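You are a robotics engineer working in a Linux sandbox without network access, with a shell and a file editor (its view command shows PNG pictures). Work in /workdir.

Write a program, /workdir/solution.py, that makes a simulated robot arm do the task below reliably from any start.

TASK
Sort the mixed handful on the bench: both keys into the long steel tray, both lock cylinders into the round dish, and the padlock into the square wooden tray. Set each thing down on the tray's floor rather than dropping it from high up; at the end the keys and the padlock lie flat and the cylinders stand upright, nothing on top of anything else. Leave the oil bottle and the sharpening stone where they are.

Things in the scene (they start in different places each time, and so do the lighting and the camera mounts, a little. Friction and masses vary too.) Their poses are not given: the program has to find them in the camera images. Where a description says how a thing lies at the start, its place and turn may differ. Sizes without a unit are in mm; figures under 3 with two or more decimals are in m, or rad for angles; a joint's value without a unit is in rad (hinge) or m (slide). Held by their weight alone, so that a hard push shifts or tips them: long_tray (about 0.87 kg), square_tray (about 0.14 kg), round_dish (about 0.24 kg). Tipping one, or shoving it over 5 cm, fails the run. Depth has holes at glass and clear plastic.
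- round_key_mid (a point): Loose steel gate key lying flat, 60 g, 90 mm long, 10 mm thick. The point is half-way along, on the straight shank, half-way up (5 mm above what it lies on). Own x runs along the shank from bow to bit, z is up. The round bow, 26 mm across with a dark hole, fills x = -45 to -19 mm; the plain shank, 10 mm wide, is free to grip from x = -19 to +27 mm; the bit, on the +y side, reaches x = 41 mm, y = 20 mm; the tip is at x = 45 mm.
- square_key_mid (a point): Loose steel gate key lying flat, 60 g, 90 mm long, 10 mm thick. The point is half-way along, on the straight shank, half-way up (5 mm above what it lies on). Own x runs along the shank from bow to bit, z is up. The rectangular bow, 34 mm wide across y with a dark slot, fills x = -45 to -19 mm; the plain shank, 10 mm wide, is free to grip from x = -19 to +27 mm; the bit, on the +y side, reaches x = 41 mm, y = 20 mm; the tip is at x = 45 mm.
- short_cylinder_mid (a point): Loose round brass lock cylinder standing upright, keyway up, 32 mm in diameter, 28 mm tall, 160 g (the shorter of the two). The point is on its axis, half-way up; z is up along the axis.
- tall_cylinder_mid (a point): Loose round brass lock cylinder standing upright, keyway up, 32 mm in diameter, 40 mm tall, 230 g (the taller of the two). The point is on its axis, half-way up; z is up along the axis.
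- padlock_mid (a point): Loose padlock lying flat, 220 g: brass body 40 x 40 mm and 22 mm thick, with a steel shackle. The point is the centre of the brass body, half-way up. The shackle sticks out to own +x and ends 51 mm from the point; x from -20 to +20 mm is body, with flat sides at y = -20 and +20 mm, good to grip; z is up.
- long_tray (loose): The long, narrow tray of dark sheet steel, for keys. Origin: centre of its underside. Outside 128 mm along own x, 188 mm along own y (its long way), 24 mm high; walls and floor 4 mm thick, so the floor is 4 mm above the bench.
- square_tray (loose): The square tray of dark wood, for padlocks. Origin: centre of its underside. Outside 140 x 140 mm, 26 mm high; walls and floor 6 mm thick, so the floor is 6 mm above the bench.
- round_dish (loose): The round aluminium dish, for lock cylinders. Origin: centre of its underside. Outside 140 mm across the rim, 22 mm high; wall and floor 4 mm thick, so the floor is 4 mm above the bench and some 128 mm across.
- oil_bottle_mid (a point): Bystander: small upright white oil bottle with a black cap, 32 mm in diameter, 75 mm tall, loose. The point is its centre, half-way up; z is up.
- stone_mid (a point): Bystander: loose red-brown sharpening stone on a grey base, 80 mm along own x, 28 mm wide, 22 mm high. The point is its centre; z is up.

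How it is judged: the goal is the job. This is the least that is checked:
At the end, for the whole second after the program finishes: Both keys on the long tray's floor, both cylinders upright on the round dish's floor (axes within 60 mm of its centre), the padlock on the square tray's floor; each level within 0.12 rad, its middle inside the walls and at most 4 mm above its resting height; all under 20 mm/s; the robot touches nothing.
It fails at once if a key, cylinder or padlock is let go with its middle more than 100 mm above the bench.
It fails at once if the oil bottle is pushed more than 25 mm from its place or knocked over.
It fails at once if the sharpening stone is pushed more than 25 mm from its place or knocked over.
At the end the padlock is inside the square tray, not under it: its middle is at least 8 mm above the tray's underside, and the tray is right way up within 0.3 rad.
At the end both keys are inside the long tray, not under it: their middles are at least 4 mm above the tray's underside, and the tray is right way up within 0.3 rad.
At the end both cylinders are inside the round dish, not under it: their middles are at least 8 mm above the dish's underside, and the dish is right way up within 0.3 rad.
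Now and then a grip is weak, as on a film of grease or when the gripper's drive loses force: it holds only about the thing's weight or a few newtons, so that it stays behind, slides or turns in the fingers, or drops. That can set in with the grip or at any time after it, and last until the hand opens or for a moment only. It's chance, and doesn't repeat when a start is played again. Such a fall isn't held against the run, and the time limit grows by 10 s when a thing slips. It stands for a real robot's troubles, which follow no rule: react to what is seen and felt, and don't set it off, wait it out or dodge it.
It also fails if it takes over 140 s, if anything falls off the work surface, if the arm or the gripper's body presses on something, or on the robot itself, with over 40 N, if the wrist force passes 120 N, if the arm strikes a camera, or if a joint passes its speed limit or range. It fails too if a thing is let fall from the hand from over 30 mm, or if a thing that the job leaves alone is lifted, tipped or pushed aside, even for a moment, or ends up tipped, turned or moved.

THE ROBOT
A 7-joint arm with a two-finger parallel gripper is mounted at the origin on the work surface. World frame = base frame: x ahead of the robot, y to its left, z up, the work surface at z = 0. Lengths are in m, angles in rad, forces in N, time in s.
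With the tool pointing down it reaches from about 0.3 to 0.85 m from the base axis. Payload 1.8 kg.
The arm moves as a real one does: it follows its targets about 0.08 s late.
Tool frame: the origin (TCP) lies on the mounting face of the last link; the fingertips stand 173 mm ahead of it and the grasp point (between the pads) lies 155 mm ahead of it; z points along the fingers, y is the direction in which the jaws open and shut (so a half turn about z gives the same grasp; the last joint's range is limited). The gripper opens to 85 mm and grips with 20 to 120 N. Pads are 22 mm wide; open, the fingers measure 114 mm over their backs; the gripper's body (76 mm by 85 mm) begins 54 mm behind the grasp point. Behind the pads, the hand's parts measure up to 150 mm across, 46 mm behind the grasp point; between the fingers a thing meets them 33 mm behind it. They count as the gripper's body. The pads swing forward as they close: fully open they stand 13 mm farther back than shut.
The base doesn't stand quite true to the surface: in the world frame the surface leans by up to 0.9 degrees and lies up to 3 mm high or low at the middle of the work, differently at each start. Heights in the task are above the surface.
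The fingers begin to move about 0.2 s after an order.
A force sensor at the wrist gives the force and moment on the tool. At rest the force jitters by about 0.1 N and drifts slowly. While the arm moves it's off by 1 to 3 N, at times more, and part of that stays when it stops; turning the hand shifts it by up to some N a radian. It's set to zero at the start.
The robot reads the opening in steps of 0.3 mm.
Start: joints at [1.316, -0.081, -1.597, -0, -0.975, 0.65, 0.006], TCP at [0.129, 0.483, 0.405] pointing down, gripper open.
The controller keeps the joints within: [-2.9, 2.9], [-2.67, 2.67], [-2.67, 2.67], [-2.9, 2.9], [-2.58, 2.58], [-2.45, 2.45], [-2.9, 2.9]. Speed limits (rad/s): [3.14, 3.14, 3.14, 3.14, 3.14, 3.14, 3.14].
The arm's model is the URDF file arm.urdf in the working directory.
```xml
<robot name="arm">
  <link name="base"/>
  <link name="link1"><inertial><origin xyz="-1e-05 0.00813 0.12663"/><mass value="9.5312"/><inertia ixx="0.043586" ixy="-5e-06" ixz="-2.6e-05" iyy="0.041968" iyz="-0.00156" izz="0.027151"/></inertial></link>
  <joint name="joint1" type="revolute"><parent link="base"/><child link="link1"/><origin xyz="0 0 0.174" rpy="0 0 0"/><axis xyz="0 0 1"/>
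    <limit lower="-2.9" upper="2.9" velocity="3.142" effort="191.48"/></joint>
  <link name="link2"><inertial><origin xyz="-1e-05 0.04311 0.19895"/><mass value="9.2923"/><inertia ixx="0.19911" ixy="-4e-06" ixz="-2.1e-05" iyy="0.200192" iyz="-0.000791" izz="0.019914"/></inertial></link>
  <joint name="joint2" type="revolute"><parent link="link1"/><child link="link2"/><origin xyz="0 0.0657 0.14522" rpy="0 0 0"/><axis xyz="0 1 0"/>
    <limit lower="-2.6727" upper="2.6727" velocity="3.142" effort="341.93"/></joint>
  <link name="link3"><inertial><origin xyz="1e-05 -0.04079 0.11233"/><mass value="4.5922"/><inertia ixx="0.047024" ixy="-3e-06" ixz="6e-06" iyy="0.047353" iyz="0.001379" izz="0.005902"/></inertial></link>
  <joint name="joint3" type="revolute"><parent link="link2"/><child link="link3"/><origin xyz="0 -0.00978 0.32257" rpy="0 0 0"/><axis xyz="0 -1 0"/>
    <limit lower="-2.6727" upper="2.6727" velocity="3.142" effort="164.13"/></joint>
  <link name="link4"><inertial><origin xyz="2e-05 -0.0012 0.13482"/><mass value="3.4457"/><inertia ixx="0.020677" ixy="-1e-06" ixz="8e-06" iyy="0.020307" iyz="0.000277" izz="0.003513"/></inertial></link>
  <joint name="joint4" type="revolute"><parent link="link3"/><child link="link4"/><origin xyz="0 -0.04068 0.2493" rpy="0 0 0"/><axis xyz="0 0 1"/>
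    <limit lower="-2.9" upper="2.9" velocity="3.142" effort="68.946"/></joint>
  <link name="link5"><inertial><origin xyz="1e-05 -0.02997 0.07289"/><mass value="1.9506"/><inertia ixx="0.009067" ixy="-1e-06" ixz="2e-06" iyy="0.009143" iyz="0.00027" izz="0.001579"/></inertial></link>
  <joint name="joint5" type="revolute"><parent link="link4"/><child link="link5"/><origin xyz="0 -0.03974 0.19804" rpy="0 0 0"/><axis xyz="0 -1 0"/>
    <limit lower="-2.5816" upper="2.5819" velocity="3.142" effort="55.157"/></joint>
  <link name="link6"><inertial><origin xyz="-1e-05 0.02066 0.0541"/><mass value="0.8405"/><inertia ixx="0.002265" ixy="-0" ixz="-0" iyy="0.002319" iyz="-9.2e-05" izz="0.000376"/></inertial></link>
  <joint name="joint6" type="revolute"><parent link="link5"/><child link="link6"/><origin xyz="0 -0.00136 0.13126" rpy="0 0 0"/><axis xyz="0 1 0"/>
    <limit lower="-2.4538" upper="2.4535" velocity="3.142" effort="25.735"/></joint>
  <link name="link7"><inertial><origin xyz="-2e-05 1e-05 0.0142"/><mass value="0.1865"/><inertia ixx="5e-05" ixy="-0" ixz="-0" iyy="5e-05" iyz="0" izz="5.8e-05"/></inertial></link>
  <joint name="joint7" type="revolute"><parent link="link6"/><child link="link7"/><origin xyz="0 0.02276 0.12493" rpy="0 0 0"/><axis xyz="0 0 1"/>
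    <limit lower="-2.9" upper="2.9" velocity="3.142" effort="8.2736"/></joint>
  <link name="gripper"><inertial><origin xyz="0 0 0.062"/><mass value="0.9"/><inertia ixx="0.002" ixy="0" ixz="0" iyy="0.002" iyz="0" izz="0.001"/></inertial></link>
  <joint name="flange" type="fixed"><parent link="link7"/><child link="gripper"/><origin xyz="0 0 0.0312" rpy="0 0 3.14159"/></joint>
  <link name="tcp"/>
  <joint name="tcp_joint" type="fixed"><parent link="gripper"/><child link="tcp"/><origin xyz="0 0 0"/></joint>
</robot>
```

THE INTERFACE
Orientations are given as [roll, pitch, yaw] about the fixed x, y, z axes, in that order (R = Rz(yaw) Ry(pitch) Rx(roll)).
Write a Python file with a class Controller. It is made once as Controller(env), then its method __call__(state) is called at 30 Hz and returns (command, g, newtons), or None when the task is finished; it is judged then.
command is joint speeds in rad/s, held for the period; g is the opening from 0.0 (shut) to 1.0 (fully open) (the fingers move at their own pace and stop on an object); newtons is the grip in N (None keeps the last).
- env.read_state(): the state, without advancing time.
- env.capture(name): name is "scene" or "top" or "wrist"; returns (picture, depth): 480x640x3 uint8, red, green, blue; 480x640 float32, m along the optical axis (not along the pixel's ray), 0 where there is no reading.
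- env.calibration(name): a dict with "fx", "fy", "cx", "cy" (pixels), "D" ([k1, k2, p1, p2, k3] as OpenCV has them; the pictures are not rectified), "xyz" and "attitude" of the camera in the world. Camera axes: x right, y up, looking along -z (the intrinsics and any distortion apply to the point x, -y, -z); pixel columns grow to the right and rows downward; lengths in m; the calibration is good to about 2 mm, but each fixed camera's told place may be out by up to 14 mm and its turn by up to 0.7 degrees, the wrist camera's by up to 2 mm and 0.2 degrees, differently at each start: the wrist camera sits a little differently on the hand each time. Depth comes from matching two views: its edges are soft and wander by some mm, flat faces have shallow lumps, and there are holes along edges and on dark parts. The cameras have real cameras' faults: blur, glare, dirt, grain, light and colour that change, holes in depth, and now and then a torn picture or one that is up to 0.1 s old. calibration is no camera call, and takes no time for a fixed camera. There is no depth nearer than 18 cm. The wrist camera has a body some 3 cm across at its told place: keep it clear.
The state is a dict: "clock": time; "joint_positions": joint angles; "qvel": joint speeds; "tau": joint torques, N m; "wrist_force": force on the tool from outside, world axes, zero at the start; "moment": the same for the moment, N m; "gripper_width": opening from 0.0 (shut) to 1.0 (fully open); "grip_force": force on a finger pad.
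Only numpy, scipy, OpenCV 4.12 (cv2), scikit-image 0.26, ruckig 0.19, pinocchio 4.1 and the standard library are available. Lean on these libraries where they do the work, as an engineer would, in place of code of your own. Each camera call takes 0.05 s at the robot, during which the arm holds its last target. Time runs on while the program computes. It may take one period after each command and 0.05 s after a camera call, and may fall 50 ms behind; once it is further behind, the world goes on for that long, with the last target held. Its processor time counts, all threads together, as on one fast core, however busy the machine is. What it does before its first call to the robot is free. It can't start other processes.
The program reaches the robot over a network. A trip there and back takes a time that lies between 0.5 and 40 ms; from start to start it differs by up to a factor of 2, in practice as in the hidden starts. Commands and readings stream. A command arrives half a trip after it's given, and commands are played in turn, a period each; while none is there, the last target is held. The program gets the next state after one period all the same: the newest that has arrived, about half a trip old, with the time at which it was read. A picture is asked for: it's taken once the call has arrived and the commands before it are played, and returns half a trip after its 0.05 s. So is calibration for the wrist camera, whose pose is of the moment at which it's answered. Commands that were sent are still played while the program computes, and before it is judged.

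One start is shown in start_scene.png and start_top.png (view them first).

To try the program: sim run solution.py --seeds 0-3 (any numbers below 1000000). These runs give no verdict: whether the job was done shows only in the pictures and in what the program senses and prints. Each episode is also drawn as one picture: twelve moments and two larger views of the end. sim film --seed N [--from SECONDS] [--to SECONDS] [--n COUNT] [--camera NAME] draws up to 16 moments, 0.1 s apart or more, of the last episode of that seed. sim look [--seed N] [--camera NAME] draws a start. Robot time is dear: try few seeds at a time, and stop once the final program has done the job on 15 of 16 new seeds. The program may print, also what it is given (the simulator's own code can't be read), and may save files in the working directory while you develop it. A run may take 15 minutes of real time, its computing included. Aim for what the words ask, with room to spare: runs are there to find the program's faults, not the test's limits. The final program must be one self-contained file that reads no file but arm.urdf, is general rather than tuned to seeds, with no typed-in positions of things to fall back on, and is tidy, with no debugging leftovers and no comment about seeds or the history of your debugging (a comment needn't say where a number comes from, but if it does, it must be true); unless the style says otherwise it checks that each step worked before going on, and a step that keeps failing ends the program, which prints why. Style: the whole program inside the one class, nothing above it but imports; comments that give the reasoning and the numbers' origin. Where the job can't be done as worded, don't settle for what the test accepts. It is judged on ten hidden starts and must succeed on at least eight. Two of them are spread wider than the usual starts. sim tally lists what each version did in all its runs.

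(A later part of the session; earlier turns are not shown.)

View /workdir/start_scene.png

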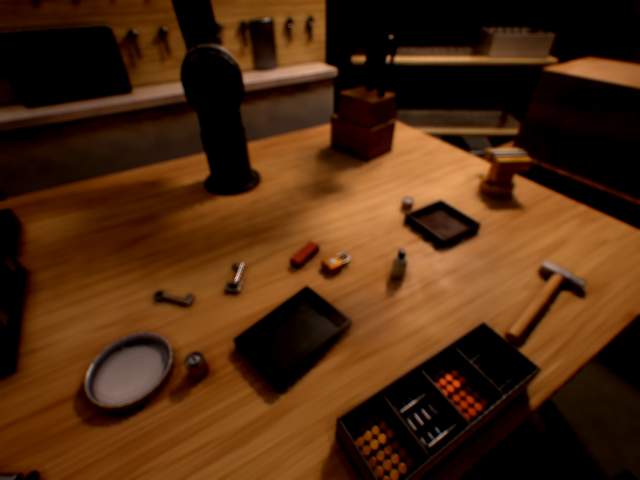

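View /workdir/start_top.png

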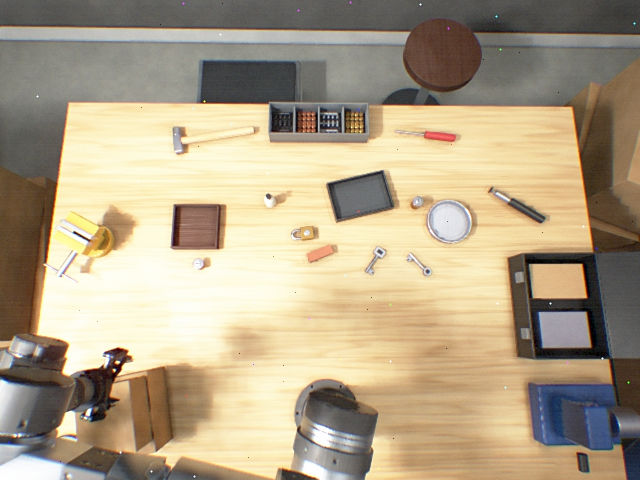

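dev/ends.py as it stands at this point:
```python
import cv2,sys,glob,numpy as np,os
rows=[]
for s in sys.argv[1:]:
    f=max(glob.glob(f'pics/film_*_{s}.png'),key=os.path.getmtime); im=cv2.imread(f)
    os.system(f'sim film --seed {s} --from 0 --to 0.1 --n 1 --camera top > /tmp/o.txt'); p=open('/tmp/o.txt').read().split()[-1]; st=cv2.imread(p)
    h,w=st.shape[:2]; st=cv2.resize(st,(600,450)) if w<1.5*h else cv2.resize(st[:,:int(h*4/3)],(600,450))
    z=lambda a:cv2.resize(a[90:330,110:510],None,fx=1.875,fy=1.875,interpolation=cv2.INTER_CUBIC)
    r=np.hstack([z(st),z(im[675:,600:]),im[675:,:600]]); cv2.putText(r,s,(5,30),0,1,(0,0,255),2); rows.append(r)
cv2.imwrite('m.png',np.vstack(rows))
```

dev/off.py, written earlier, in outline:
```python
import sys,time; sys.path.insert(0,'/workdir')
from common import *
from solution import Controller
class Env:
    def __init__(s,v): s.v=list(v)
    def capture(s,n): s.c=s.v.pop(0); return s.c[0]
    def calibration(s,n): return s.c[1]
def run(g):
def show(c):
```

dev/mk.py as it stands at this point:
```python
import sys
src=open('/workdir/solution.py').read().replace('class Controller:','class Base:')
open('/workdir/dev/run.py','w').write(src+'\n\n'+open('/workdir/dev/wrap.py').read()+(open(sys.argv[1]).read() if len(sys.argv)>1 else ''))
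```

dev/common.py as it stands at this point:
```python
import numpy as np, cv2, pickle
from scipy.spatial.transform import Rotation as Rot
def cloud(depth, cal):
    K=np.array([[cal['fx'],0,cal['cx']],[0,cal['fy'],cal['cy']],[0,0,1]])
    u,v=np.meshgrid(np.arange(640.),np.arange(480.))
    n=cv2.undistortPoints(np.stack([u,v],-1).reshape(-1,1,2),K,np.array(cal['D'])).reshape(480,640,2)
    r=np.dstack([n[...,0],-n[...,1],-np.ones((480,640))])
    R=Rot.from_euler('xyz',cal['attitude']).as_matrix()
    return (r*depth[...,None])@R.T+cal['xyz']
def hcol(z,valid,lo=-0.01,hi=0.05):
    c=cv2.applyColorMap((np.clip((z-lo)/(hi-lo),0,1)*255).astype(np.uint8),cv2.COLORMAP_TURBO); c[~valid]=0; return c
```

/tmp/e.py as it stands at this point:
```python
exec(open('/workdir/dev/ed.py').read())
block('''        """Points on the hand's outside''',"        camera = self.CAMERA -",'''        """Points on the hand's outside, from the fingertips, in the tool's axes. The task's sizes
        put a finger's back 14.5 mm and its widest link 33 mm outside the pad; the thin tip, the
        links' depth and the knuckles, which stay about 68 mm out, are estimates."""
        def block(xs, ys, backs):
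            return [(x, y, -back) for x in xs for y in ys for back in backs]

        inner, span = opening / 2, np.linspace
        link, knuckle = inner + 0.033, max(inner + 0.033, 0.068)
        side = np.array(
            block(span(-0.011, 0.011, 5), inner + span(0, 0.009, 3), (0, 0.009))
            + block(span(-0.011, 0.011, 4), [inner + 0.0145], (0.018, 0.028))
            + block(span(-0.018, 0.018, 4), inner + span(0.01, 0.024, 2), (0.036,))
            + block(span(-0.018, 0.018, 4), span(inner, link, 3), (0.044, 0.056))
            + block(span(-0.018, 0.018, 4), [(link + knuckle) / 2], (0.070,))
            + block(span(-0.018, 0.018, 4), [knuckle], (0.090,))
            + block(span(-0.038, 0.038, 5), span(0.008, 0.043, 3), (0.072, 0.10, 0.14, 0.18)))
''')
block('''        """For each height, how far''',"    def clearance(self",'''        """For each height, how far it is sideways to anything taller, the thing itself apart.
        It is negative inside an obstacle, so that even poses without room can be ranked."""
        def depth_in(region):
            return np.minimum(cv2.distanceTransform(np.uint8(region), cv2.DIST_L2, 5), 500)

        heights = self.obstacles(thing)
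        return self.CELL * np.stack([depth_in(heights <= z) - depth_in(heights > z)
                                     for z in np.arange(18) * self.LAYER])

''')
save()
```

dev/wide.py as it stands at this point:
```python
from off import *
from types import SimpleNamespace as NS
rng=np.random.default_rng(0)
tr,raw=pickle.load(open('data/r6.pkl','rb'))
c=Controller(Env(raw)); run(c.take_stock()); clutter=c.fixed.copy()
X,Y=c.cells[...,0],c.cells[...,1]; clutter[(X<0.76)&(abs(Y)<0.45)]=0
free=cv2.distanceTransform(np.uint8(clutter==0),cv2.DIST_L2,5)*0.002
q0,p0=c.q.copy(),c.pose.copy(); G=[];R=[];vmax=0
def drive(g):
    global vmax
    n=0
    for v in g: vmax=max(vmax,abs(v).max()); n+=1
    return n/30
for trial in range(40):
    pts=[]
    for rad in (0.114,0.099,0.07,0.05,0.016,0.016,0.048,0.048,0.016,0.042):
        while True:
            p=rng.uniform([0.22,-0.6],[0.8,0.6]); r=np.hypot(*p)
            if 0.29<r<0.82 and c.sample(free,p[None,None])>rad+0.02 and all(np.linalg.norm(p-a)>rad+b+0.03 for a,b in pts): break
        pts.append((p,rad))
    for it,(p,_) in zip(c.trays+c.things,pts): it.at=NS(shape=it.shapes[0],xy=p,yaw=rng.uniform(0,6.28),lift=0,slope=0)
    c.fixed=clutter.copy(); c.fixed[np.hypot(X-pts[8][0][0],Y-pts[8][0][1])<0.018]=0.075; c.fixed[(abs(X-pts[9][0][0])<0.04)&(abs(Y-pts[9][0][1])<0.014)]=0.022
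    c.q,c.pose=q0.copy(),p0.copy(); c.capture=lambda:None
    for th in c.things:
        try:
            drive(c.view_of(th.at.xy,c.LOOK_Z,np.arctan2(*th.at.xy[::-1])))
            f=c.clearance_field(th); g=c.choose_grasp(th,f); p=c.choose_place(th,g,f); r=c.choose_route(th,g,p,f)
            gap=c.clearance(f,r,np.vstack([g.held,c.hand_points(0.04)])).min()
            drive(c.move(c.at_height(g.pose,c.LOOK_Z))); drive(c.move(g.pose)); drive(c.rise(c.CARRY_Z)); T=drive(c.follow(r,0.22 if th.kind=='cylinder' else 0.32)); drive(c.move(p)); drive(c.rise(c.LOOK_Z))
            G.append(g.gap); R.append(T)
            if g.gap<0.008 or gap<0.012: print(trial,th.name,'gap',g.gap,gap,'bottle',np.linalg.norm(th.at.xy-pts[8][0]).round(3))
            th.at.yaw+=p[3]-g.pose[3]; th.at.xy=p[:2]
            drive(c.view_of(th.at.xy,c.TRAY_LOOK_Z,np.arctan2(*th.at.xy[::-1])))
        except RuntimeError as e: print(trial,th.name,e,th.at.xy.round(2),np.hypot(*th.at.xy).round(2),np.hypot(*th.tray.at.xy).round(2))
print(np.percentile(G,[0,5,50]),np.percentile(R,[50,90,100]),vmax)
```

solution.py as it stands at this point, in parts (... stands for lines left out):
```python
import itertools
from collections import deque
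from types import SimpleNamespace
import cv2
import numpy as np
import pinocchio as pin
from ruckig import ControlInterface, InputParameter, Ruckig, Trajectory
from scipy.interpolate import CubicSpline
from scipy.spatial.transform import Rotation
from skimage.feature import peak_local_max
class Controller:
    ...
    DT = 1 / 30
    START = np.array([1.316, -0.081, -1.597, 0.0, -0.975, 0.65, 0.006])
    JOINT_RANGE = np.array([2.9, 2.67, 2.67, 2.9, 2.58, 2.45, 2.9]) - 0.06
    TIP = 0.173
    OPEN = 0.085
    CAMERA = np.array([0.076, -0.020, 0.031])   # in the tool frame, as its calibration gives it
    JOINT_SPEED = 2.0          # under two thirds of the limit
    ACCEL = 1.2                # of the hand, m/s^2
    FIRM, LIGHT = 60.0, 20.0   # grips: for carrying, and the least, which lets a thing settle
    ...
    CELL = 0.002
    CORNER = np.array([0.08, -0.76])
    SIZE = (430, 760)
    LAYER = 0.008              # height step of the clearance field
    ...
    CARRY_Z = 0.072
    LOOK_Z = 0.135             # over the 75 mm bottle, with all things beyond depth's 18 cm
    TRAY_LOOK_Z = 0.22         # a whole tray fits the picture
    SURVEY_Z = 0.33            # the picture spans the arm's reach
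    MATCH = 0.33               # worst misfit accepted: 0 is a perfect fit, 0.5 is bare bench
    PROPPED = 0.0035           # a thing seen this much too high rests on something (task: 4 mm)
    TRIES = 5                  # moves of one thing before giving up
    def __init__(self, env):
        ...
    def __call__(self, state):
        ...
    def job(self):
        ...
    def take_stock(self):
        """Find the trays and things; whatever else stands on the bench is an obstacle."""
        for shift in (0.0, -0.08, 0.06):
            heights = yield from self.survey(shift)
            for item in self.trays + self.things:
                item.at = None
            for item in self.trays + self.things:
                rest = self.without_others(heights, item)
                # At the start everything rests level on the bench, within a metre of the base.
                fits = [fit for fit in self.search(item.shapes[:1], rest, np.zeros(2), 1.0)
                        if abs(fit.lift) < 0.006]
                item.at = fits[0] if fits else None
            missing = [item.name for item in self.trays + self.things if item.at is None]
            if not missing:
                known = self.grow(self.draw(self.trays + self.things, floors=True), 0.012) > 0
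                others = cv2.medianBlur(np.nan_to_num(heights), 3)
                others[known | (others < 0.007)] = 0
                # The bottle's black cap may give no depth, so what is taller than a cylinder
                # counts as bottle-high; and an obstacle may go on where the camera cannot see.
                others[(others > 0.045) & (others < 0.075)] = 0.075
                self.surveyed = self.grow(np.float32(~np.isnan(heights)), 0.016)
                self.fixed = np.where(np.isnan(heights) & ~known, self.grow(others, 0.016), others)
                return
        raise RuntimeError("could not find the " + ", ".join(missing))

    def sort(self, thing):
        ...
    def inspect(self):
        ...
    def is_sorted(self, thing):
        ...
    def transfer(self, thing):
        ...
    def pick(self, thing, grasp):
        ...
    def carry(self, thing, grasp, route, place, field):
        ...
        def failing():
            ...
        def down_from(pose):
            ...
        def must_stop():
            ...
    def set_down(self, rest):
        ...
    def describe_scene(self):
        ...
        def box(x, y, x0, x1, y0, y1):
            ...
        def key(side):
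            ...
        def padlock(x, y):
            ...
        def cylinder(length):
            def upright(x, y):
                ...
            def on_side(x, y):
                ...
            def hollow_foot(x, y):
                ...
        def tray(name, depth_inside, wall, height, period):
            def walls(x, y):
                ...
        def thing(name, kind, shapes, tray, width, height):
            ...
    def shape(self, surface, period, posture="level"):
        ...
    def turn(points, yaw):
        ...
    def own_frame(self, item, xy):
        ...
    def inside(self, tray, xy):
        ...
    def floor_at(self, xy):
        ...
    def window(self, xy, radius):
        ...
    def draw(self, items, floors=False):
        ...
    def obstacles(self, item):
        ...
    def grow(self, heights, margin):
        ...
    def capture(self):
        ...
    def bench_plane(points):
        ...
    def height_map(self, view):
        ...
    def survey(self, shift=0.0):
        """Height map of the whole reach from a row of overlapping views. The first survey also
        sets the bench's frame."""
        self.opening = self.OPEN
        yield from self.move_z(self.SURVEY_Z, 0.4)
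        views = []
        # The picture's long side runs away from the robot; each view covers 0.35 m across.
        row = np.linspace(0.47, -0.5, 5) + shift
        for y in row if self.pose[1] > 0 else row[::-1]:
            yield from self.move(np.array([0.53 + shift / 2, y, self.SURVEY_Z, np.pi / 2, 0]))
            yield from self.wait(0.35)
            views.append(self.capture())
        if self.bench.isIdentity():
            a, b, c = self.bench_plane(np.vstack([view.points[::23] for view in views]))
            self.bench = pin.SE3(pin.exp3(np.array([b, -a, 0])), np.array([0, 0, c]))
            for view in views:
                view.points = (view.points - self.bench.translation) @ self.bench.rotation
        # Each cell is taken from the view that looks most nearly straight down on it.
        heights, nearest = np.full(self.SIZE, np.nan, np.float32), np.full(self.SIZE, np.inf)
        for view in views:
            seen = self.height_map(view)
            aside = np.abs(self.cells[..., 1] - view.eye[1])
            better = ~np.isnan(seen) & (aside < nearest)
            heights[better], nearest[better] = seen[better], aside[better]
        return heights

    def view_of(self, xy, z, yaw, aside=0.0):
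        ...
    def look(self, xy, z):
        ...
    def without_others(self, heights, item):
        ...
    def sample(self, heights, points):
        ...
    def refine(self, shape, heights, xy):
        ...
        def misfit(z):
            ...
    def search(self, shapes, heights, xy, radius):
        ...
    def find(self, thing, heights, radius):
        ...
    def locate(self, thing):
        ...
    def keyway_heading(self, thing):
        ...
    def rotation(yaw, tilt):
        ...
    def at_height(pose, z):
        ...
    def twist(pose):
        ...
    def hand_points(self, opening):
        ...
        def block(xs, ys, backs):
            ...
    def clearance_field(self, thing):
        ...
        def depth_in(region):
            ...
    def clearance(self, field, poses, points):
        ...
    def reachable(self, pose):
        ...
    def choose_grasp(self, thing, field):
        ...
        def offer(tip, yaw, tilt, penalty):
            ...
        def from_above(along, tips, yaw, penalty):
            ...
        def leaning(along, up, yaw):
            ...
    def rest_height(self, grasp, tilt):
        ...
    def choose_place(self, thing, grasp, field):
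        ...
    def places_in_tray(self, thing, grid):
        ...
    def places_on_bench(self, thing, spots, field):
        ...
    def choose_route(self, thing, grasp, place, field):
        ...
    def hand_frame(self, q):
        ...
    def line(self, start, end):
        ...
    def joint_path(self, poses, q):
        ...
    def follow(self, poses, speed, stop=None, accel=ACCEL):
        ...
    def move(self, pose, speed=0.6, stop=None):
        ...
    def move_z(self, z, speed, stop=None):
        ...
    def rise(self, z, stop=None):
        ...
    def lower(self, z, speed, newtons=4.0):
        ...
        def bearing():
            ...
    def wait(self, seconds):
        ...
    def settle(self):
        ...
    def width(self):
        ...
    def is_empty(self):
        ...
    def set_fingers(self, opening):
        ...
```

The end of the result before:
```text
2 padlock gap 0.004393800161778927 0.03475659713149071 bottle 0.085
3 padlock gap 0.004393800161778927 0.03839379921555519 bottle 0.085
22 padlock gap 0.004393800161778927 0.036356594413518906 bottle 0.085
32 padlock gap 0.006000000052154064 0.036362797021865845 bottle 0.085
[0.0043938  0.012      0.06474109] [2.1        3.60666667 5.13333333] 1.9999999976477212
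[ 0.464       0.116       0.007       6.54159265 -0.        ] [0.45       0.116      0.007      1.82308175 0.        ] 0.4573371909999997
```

```bash
cd /workdir; sim run solution.py --seeds 200-203 | grep -v drawn; python3 dev/ends.py 200 201 202 203
```

View /workdir/m.png

```text
seed 200: ran (99.32 s, 5.73 s of it while the program computed)
  peaks (forces smoothed over 0.04 s; joint_speed as a share of its limit): {'wrist_N': 18.69, 'joint_speed': 0.64}
  printed:
    34.6 s: the second key shifted in the fingers; looking again.
    Done: all five things were seen resting in their trays.
seed 201: ran (89.95 s, 4.97 s of it while the program computed)
  peaks (forces smoothed over 0.04 s; joint_speed as a share of its limit): {'wrist_N': 14.92, 'joint_speed': 0.64}
  printed:
    Done: all five things were seen resting in their trays.
seed 202: ran (111.47 s, 6.24 s of it while the program computed)
  peaks (forces smoothed over 0.04 s; joint_speed as a share of its limit): {'wrist_N': 18.99, 'joint_speed': 0.64}
  printed:
    19.6 s: the first key shifted in the fingers; looking again.
    89.6 s: the second key shifted in the fingers; looking again.
    Done: all five things were seen resting in their trays.
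seed 203: ran (108.05 s, 5.58 s of it while the program computed)
  peaks (forces smoothed over 0.04 s; joint_speed as a share of its limit): {'wrist_N': 20.77, 'joint_speed': 0.64}
  printed:
    18.4 s: the tall cylinder shifted in the fingers; looking again.
    26.4 s: the tall cylinder shifted in the fingers; looking again.
    Done: all five things were seen resting in their trays.
4 run
```

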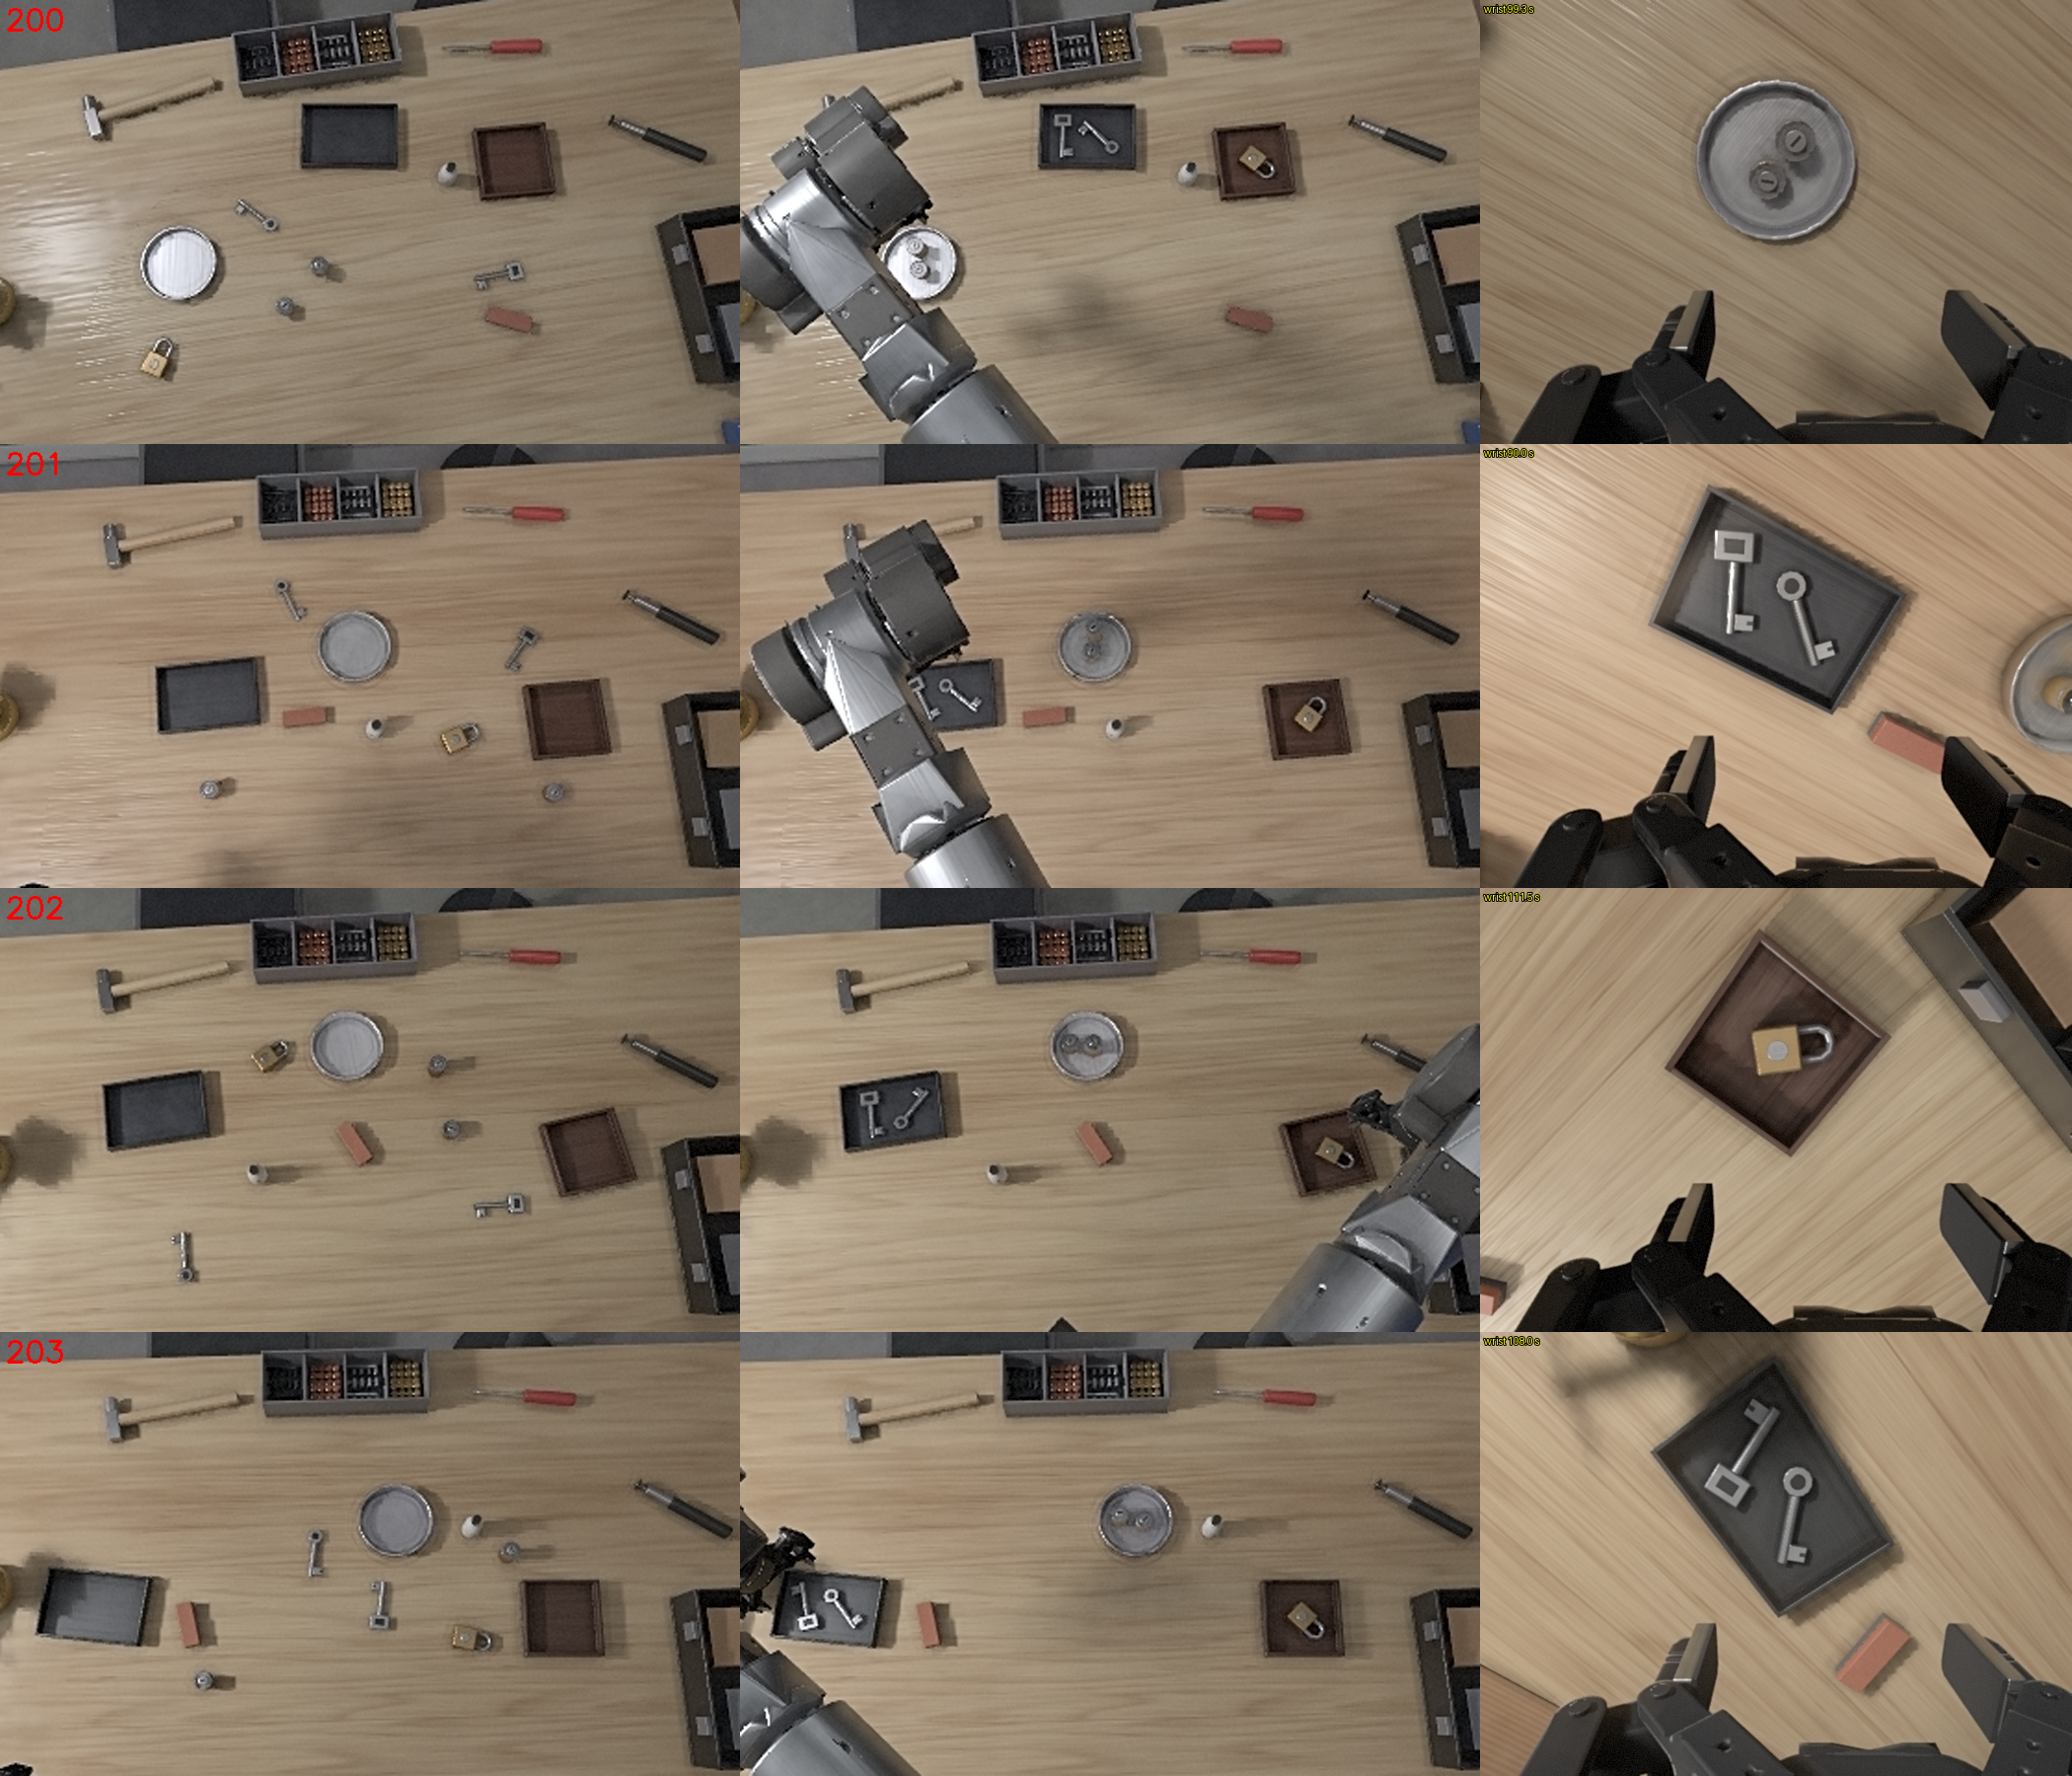

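```bash
cd /workdir; cat > dev/vice.py <<'E'
from off import *
tr,raw=pickle.load(open('data/r2.pkl','rb'))
P=np.vstack([cloud(r[0][1],r[1])[r[0][1]>0] for r in raw if 98<r[2]['clock']<103.5])
for z in (0.01,0.04,0.07,0.1,0.12,0.14):
    k=(P[:,2]>z+0.012)&(P[:,1]>0.55)&(P[:,0]>0.25)&(P[:,0]<0.7)
    if k.sum()>20: print(z,np.percentile(P[k,1],0.2).round(3),np.percentile(P[k,0],[0.2,99.8]).round(3),k.sum())
c=Controller(Env(raw)); run(c.take_stock()); print((c.fixed[(c.cells[...,1]>0.55)&(c.cells[...,0]<0.7)]).max())
E
python3 dev/vice.py
```

```text
0.01 0.634 [0.368 0.521] 31659
0.04 0.634 [0.369 0.518] 25721
0.07 0.634 [0.371 0.518] 22866
0.1 0.633 [0.442 0.519] 3384
0.12 0.646 [0.445 0.503] 1110
0.0
```

```bash
cd /workdir; cat > /tmp/e.py <<'E'
exec(open('/workdir/dev/ed.py').read())
rep('''        # The picture's long side runs away from the robot; each view covers 0.35 m across.
        row = np.linspace(0.47, -0.5, 5) + shift
''','''        # The picture's long side runs away from the robot; each view covers 0.35 m across. The
        # row goes as far as the arm does, so as to take in the clutter at the bench's ends too.
        row = np.linspace(0.60, -0.50, 6) - abs(shift) / 2
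''')
rep("np.array([0.53 + shift / 2, y,","np.array([0.52 + shift, y,")
rep("for shift in (0.0, -0.08, 0.06):","for shift in (0.0, -0.06, 0.03):")
rep('''The first survey also
        sets the bench's frame."""''','''The first survey also
        sets the bench's frame. `shift` moves the row, for other views on a second try."""''')
save()
E
python3 /tmp/e.py; python3 - <<'E'
import sys; sys.path.insert(0,'dev')
from off import *
tr,raw=pickle.load(open('data/r6.pkl','rb'))
c=Controller(Env(raw[:5]*9))
for sh in (0,-0.06,0.03,0): run(c.survey(sh)); print(sh,c.pose.round(2),c.q.round(2))
E
cat > dev/stage3.py <<'E'

Wrapped=Controller
class Controller(Wrapped):
    def job(s):
        yield from s.move_z(s.SURVEY_Z,0.4); yield from s.take_stock(); np.save('data/fixed.npy',s.obstacles(None))
E
python3 dev/mk.py dev/stage3.py; sim run dev/run.py --seeds 203 | head -5; python3 -c "
import sys; sys.path.insert(0,'dev')
from common import *
F=np.load('data/fixed.npy'); cv2.imwrite('m.png',cv2.resize(hcol(F,F>0,0,0.14)[::-1,::-1],None,fx=1.6,fy=1.6))"
```

View /workdir/m.png

```text
seed 203: ran (2.13 s)
  peaks (forces smoothed over 0.04 s; joint_speed as a share of its limit): {'wrist_N': 1.61, 'joint_speed': 0.24}
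  printed:
    Giving up: the arm cannot reach [0.52  0.6   0.33  1.571 0.   ].
    saved 9 t 0.8333
Traceback (most recent call last):
  File "<stdin>", line 5, in <module>
  File "/workdir/dev/off.py", line 10, in run
    while True: next(g)
                ~~~~^^^
  File "/workdir/solution.py", line 447, in survey
    yield from self.move(np.array([0.52 + shift, y, self.SURVEY_Z, np.pi / 2, 0]))
  File "/workdir/solution.py", line 893, in move
    return (yield from self.follow(self.line(self.pose, pose), speed, stop))
            ^^^^^^^^^^^^^^^^^^^^^^^^^^^^^^^^^^^^^^^^^^^^^^^^^^^^^^^^^^^^^^^
  File "/workdir/solution.py", line 863, in follow
    raise RuntimeError(f"the arm cannot reach {poses[-1].round(3)}")
RuntimeError: the arm cannot reach [0.52  0.6   0.33  1.571 0.   ]
Traceback (most recent call last):
  File "<string>", line 4, in <module>
    F=np.load('data/fixed.npy'); cv2.imwrite('m.png',cv2.resize(hcol(F,F>0,0,0.14)[::-1,::-1],None,fx=1.6,fy=1.6))
FileNotFoundError: [Errno 2] No such file or directory: 'data/fixed.npy'
```

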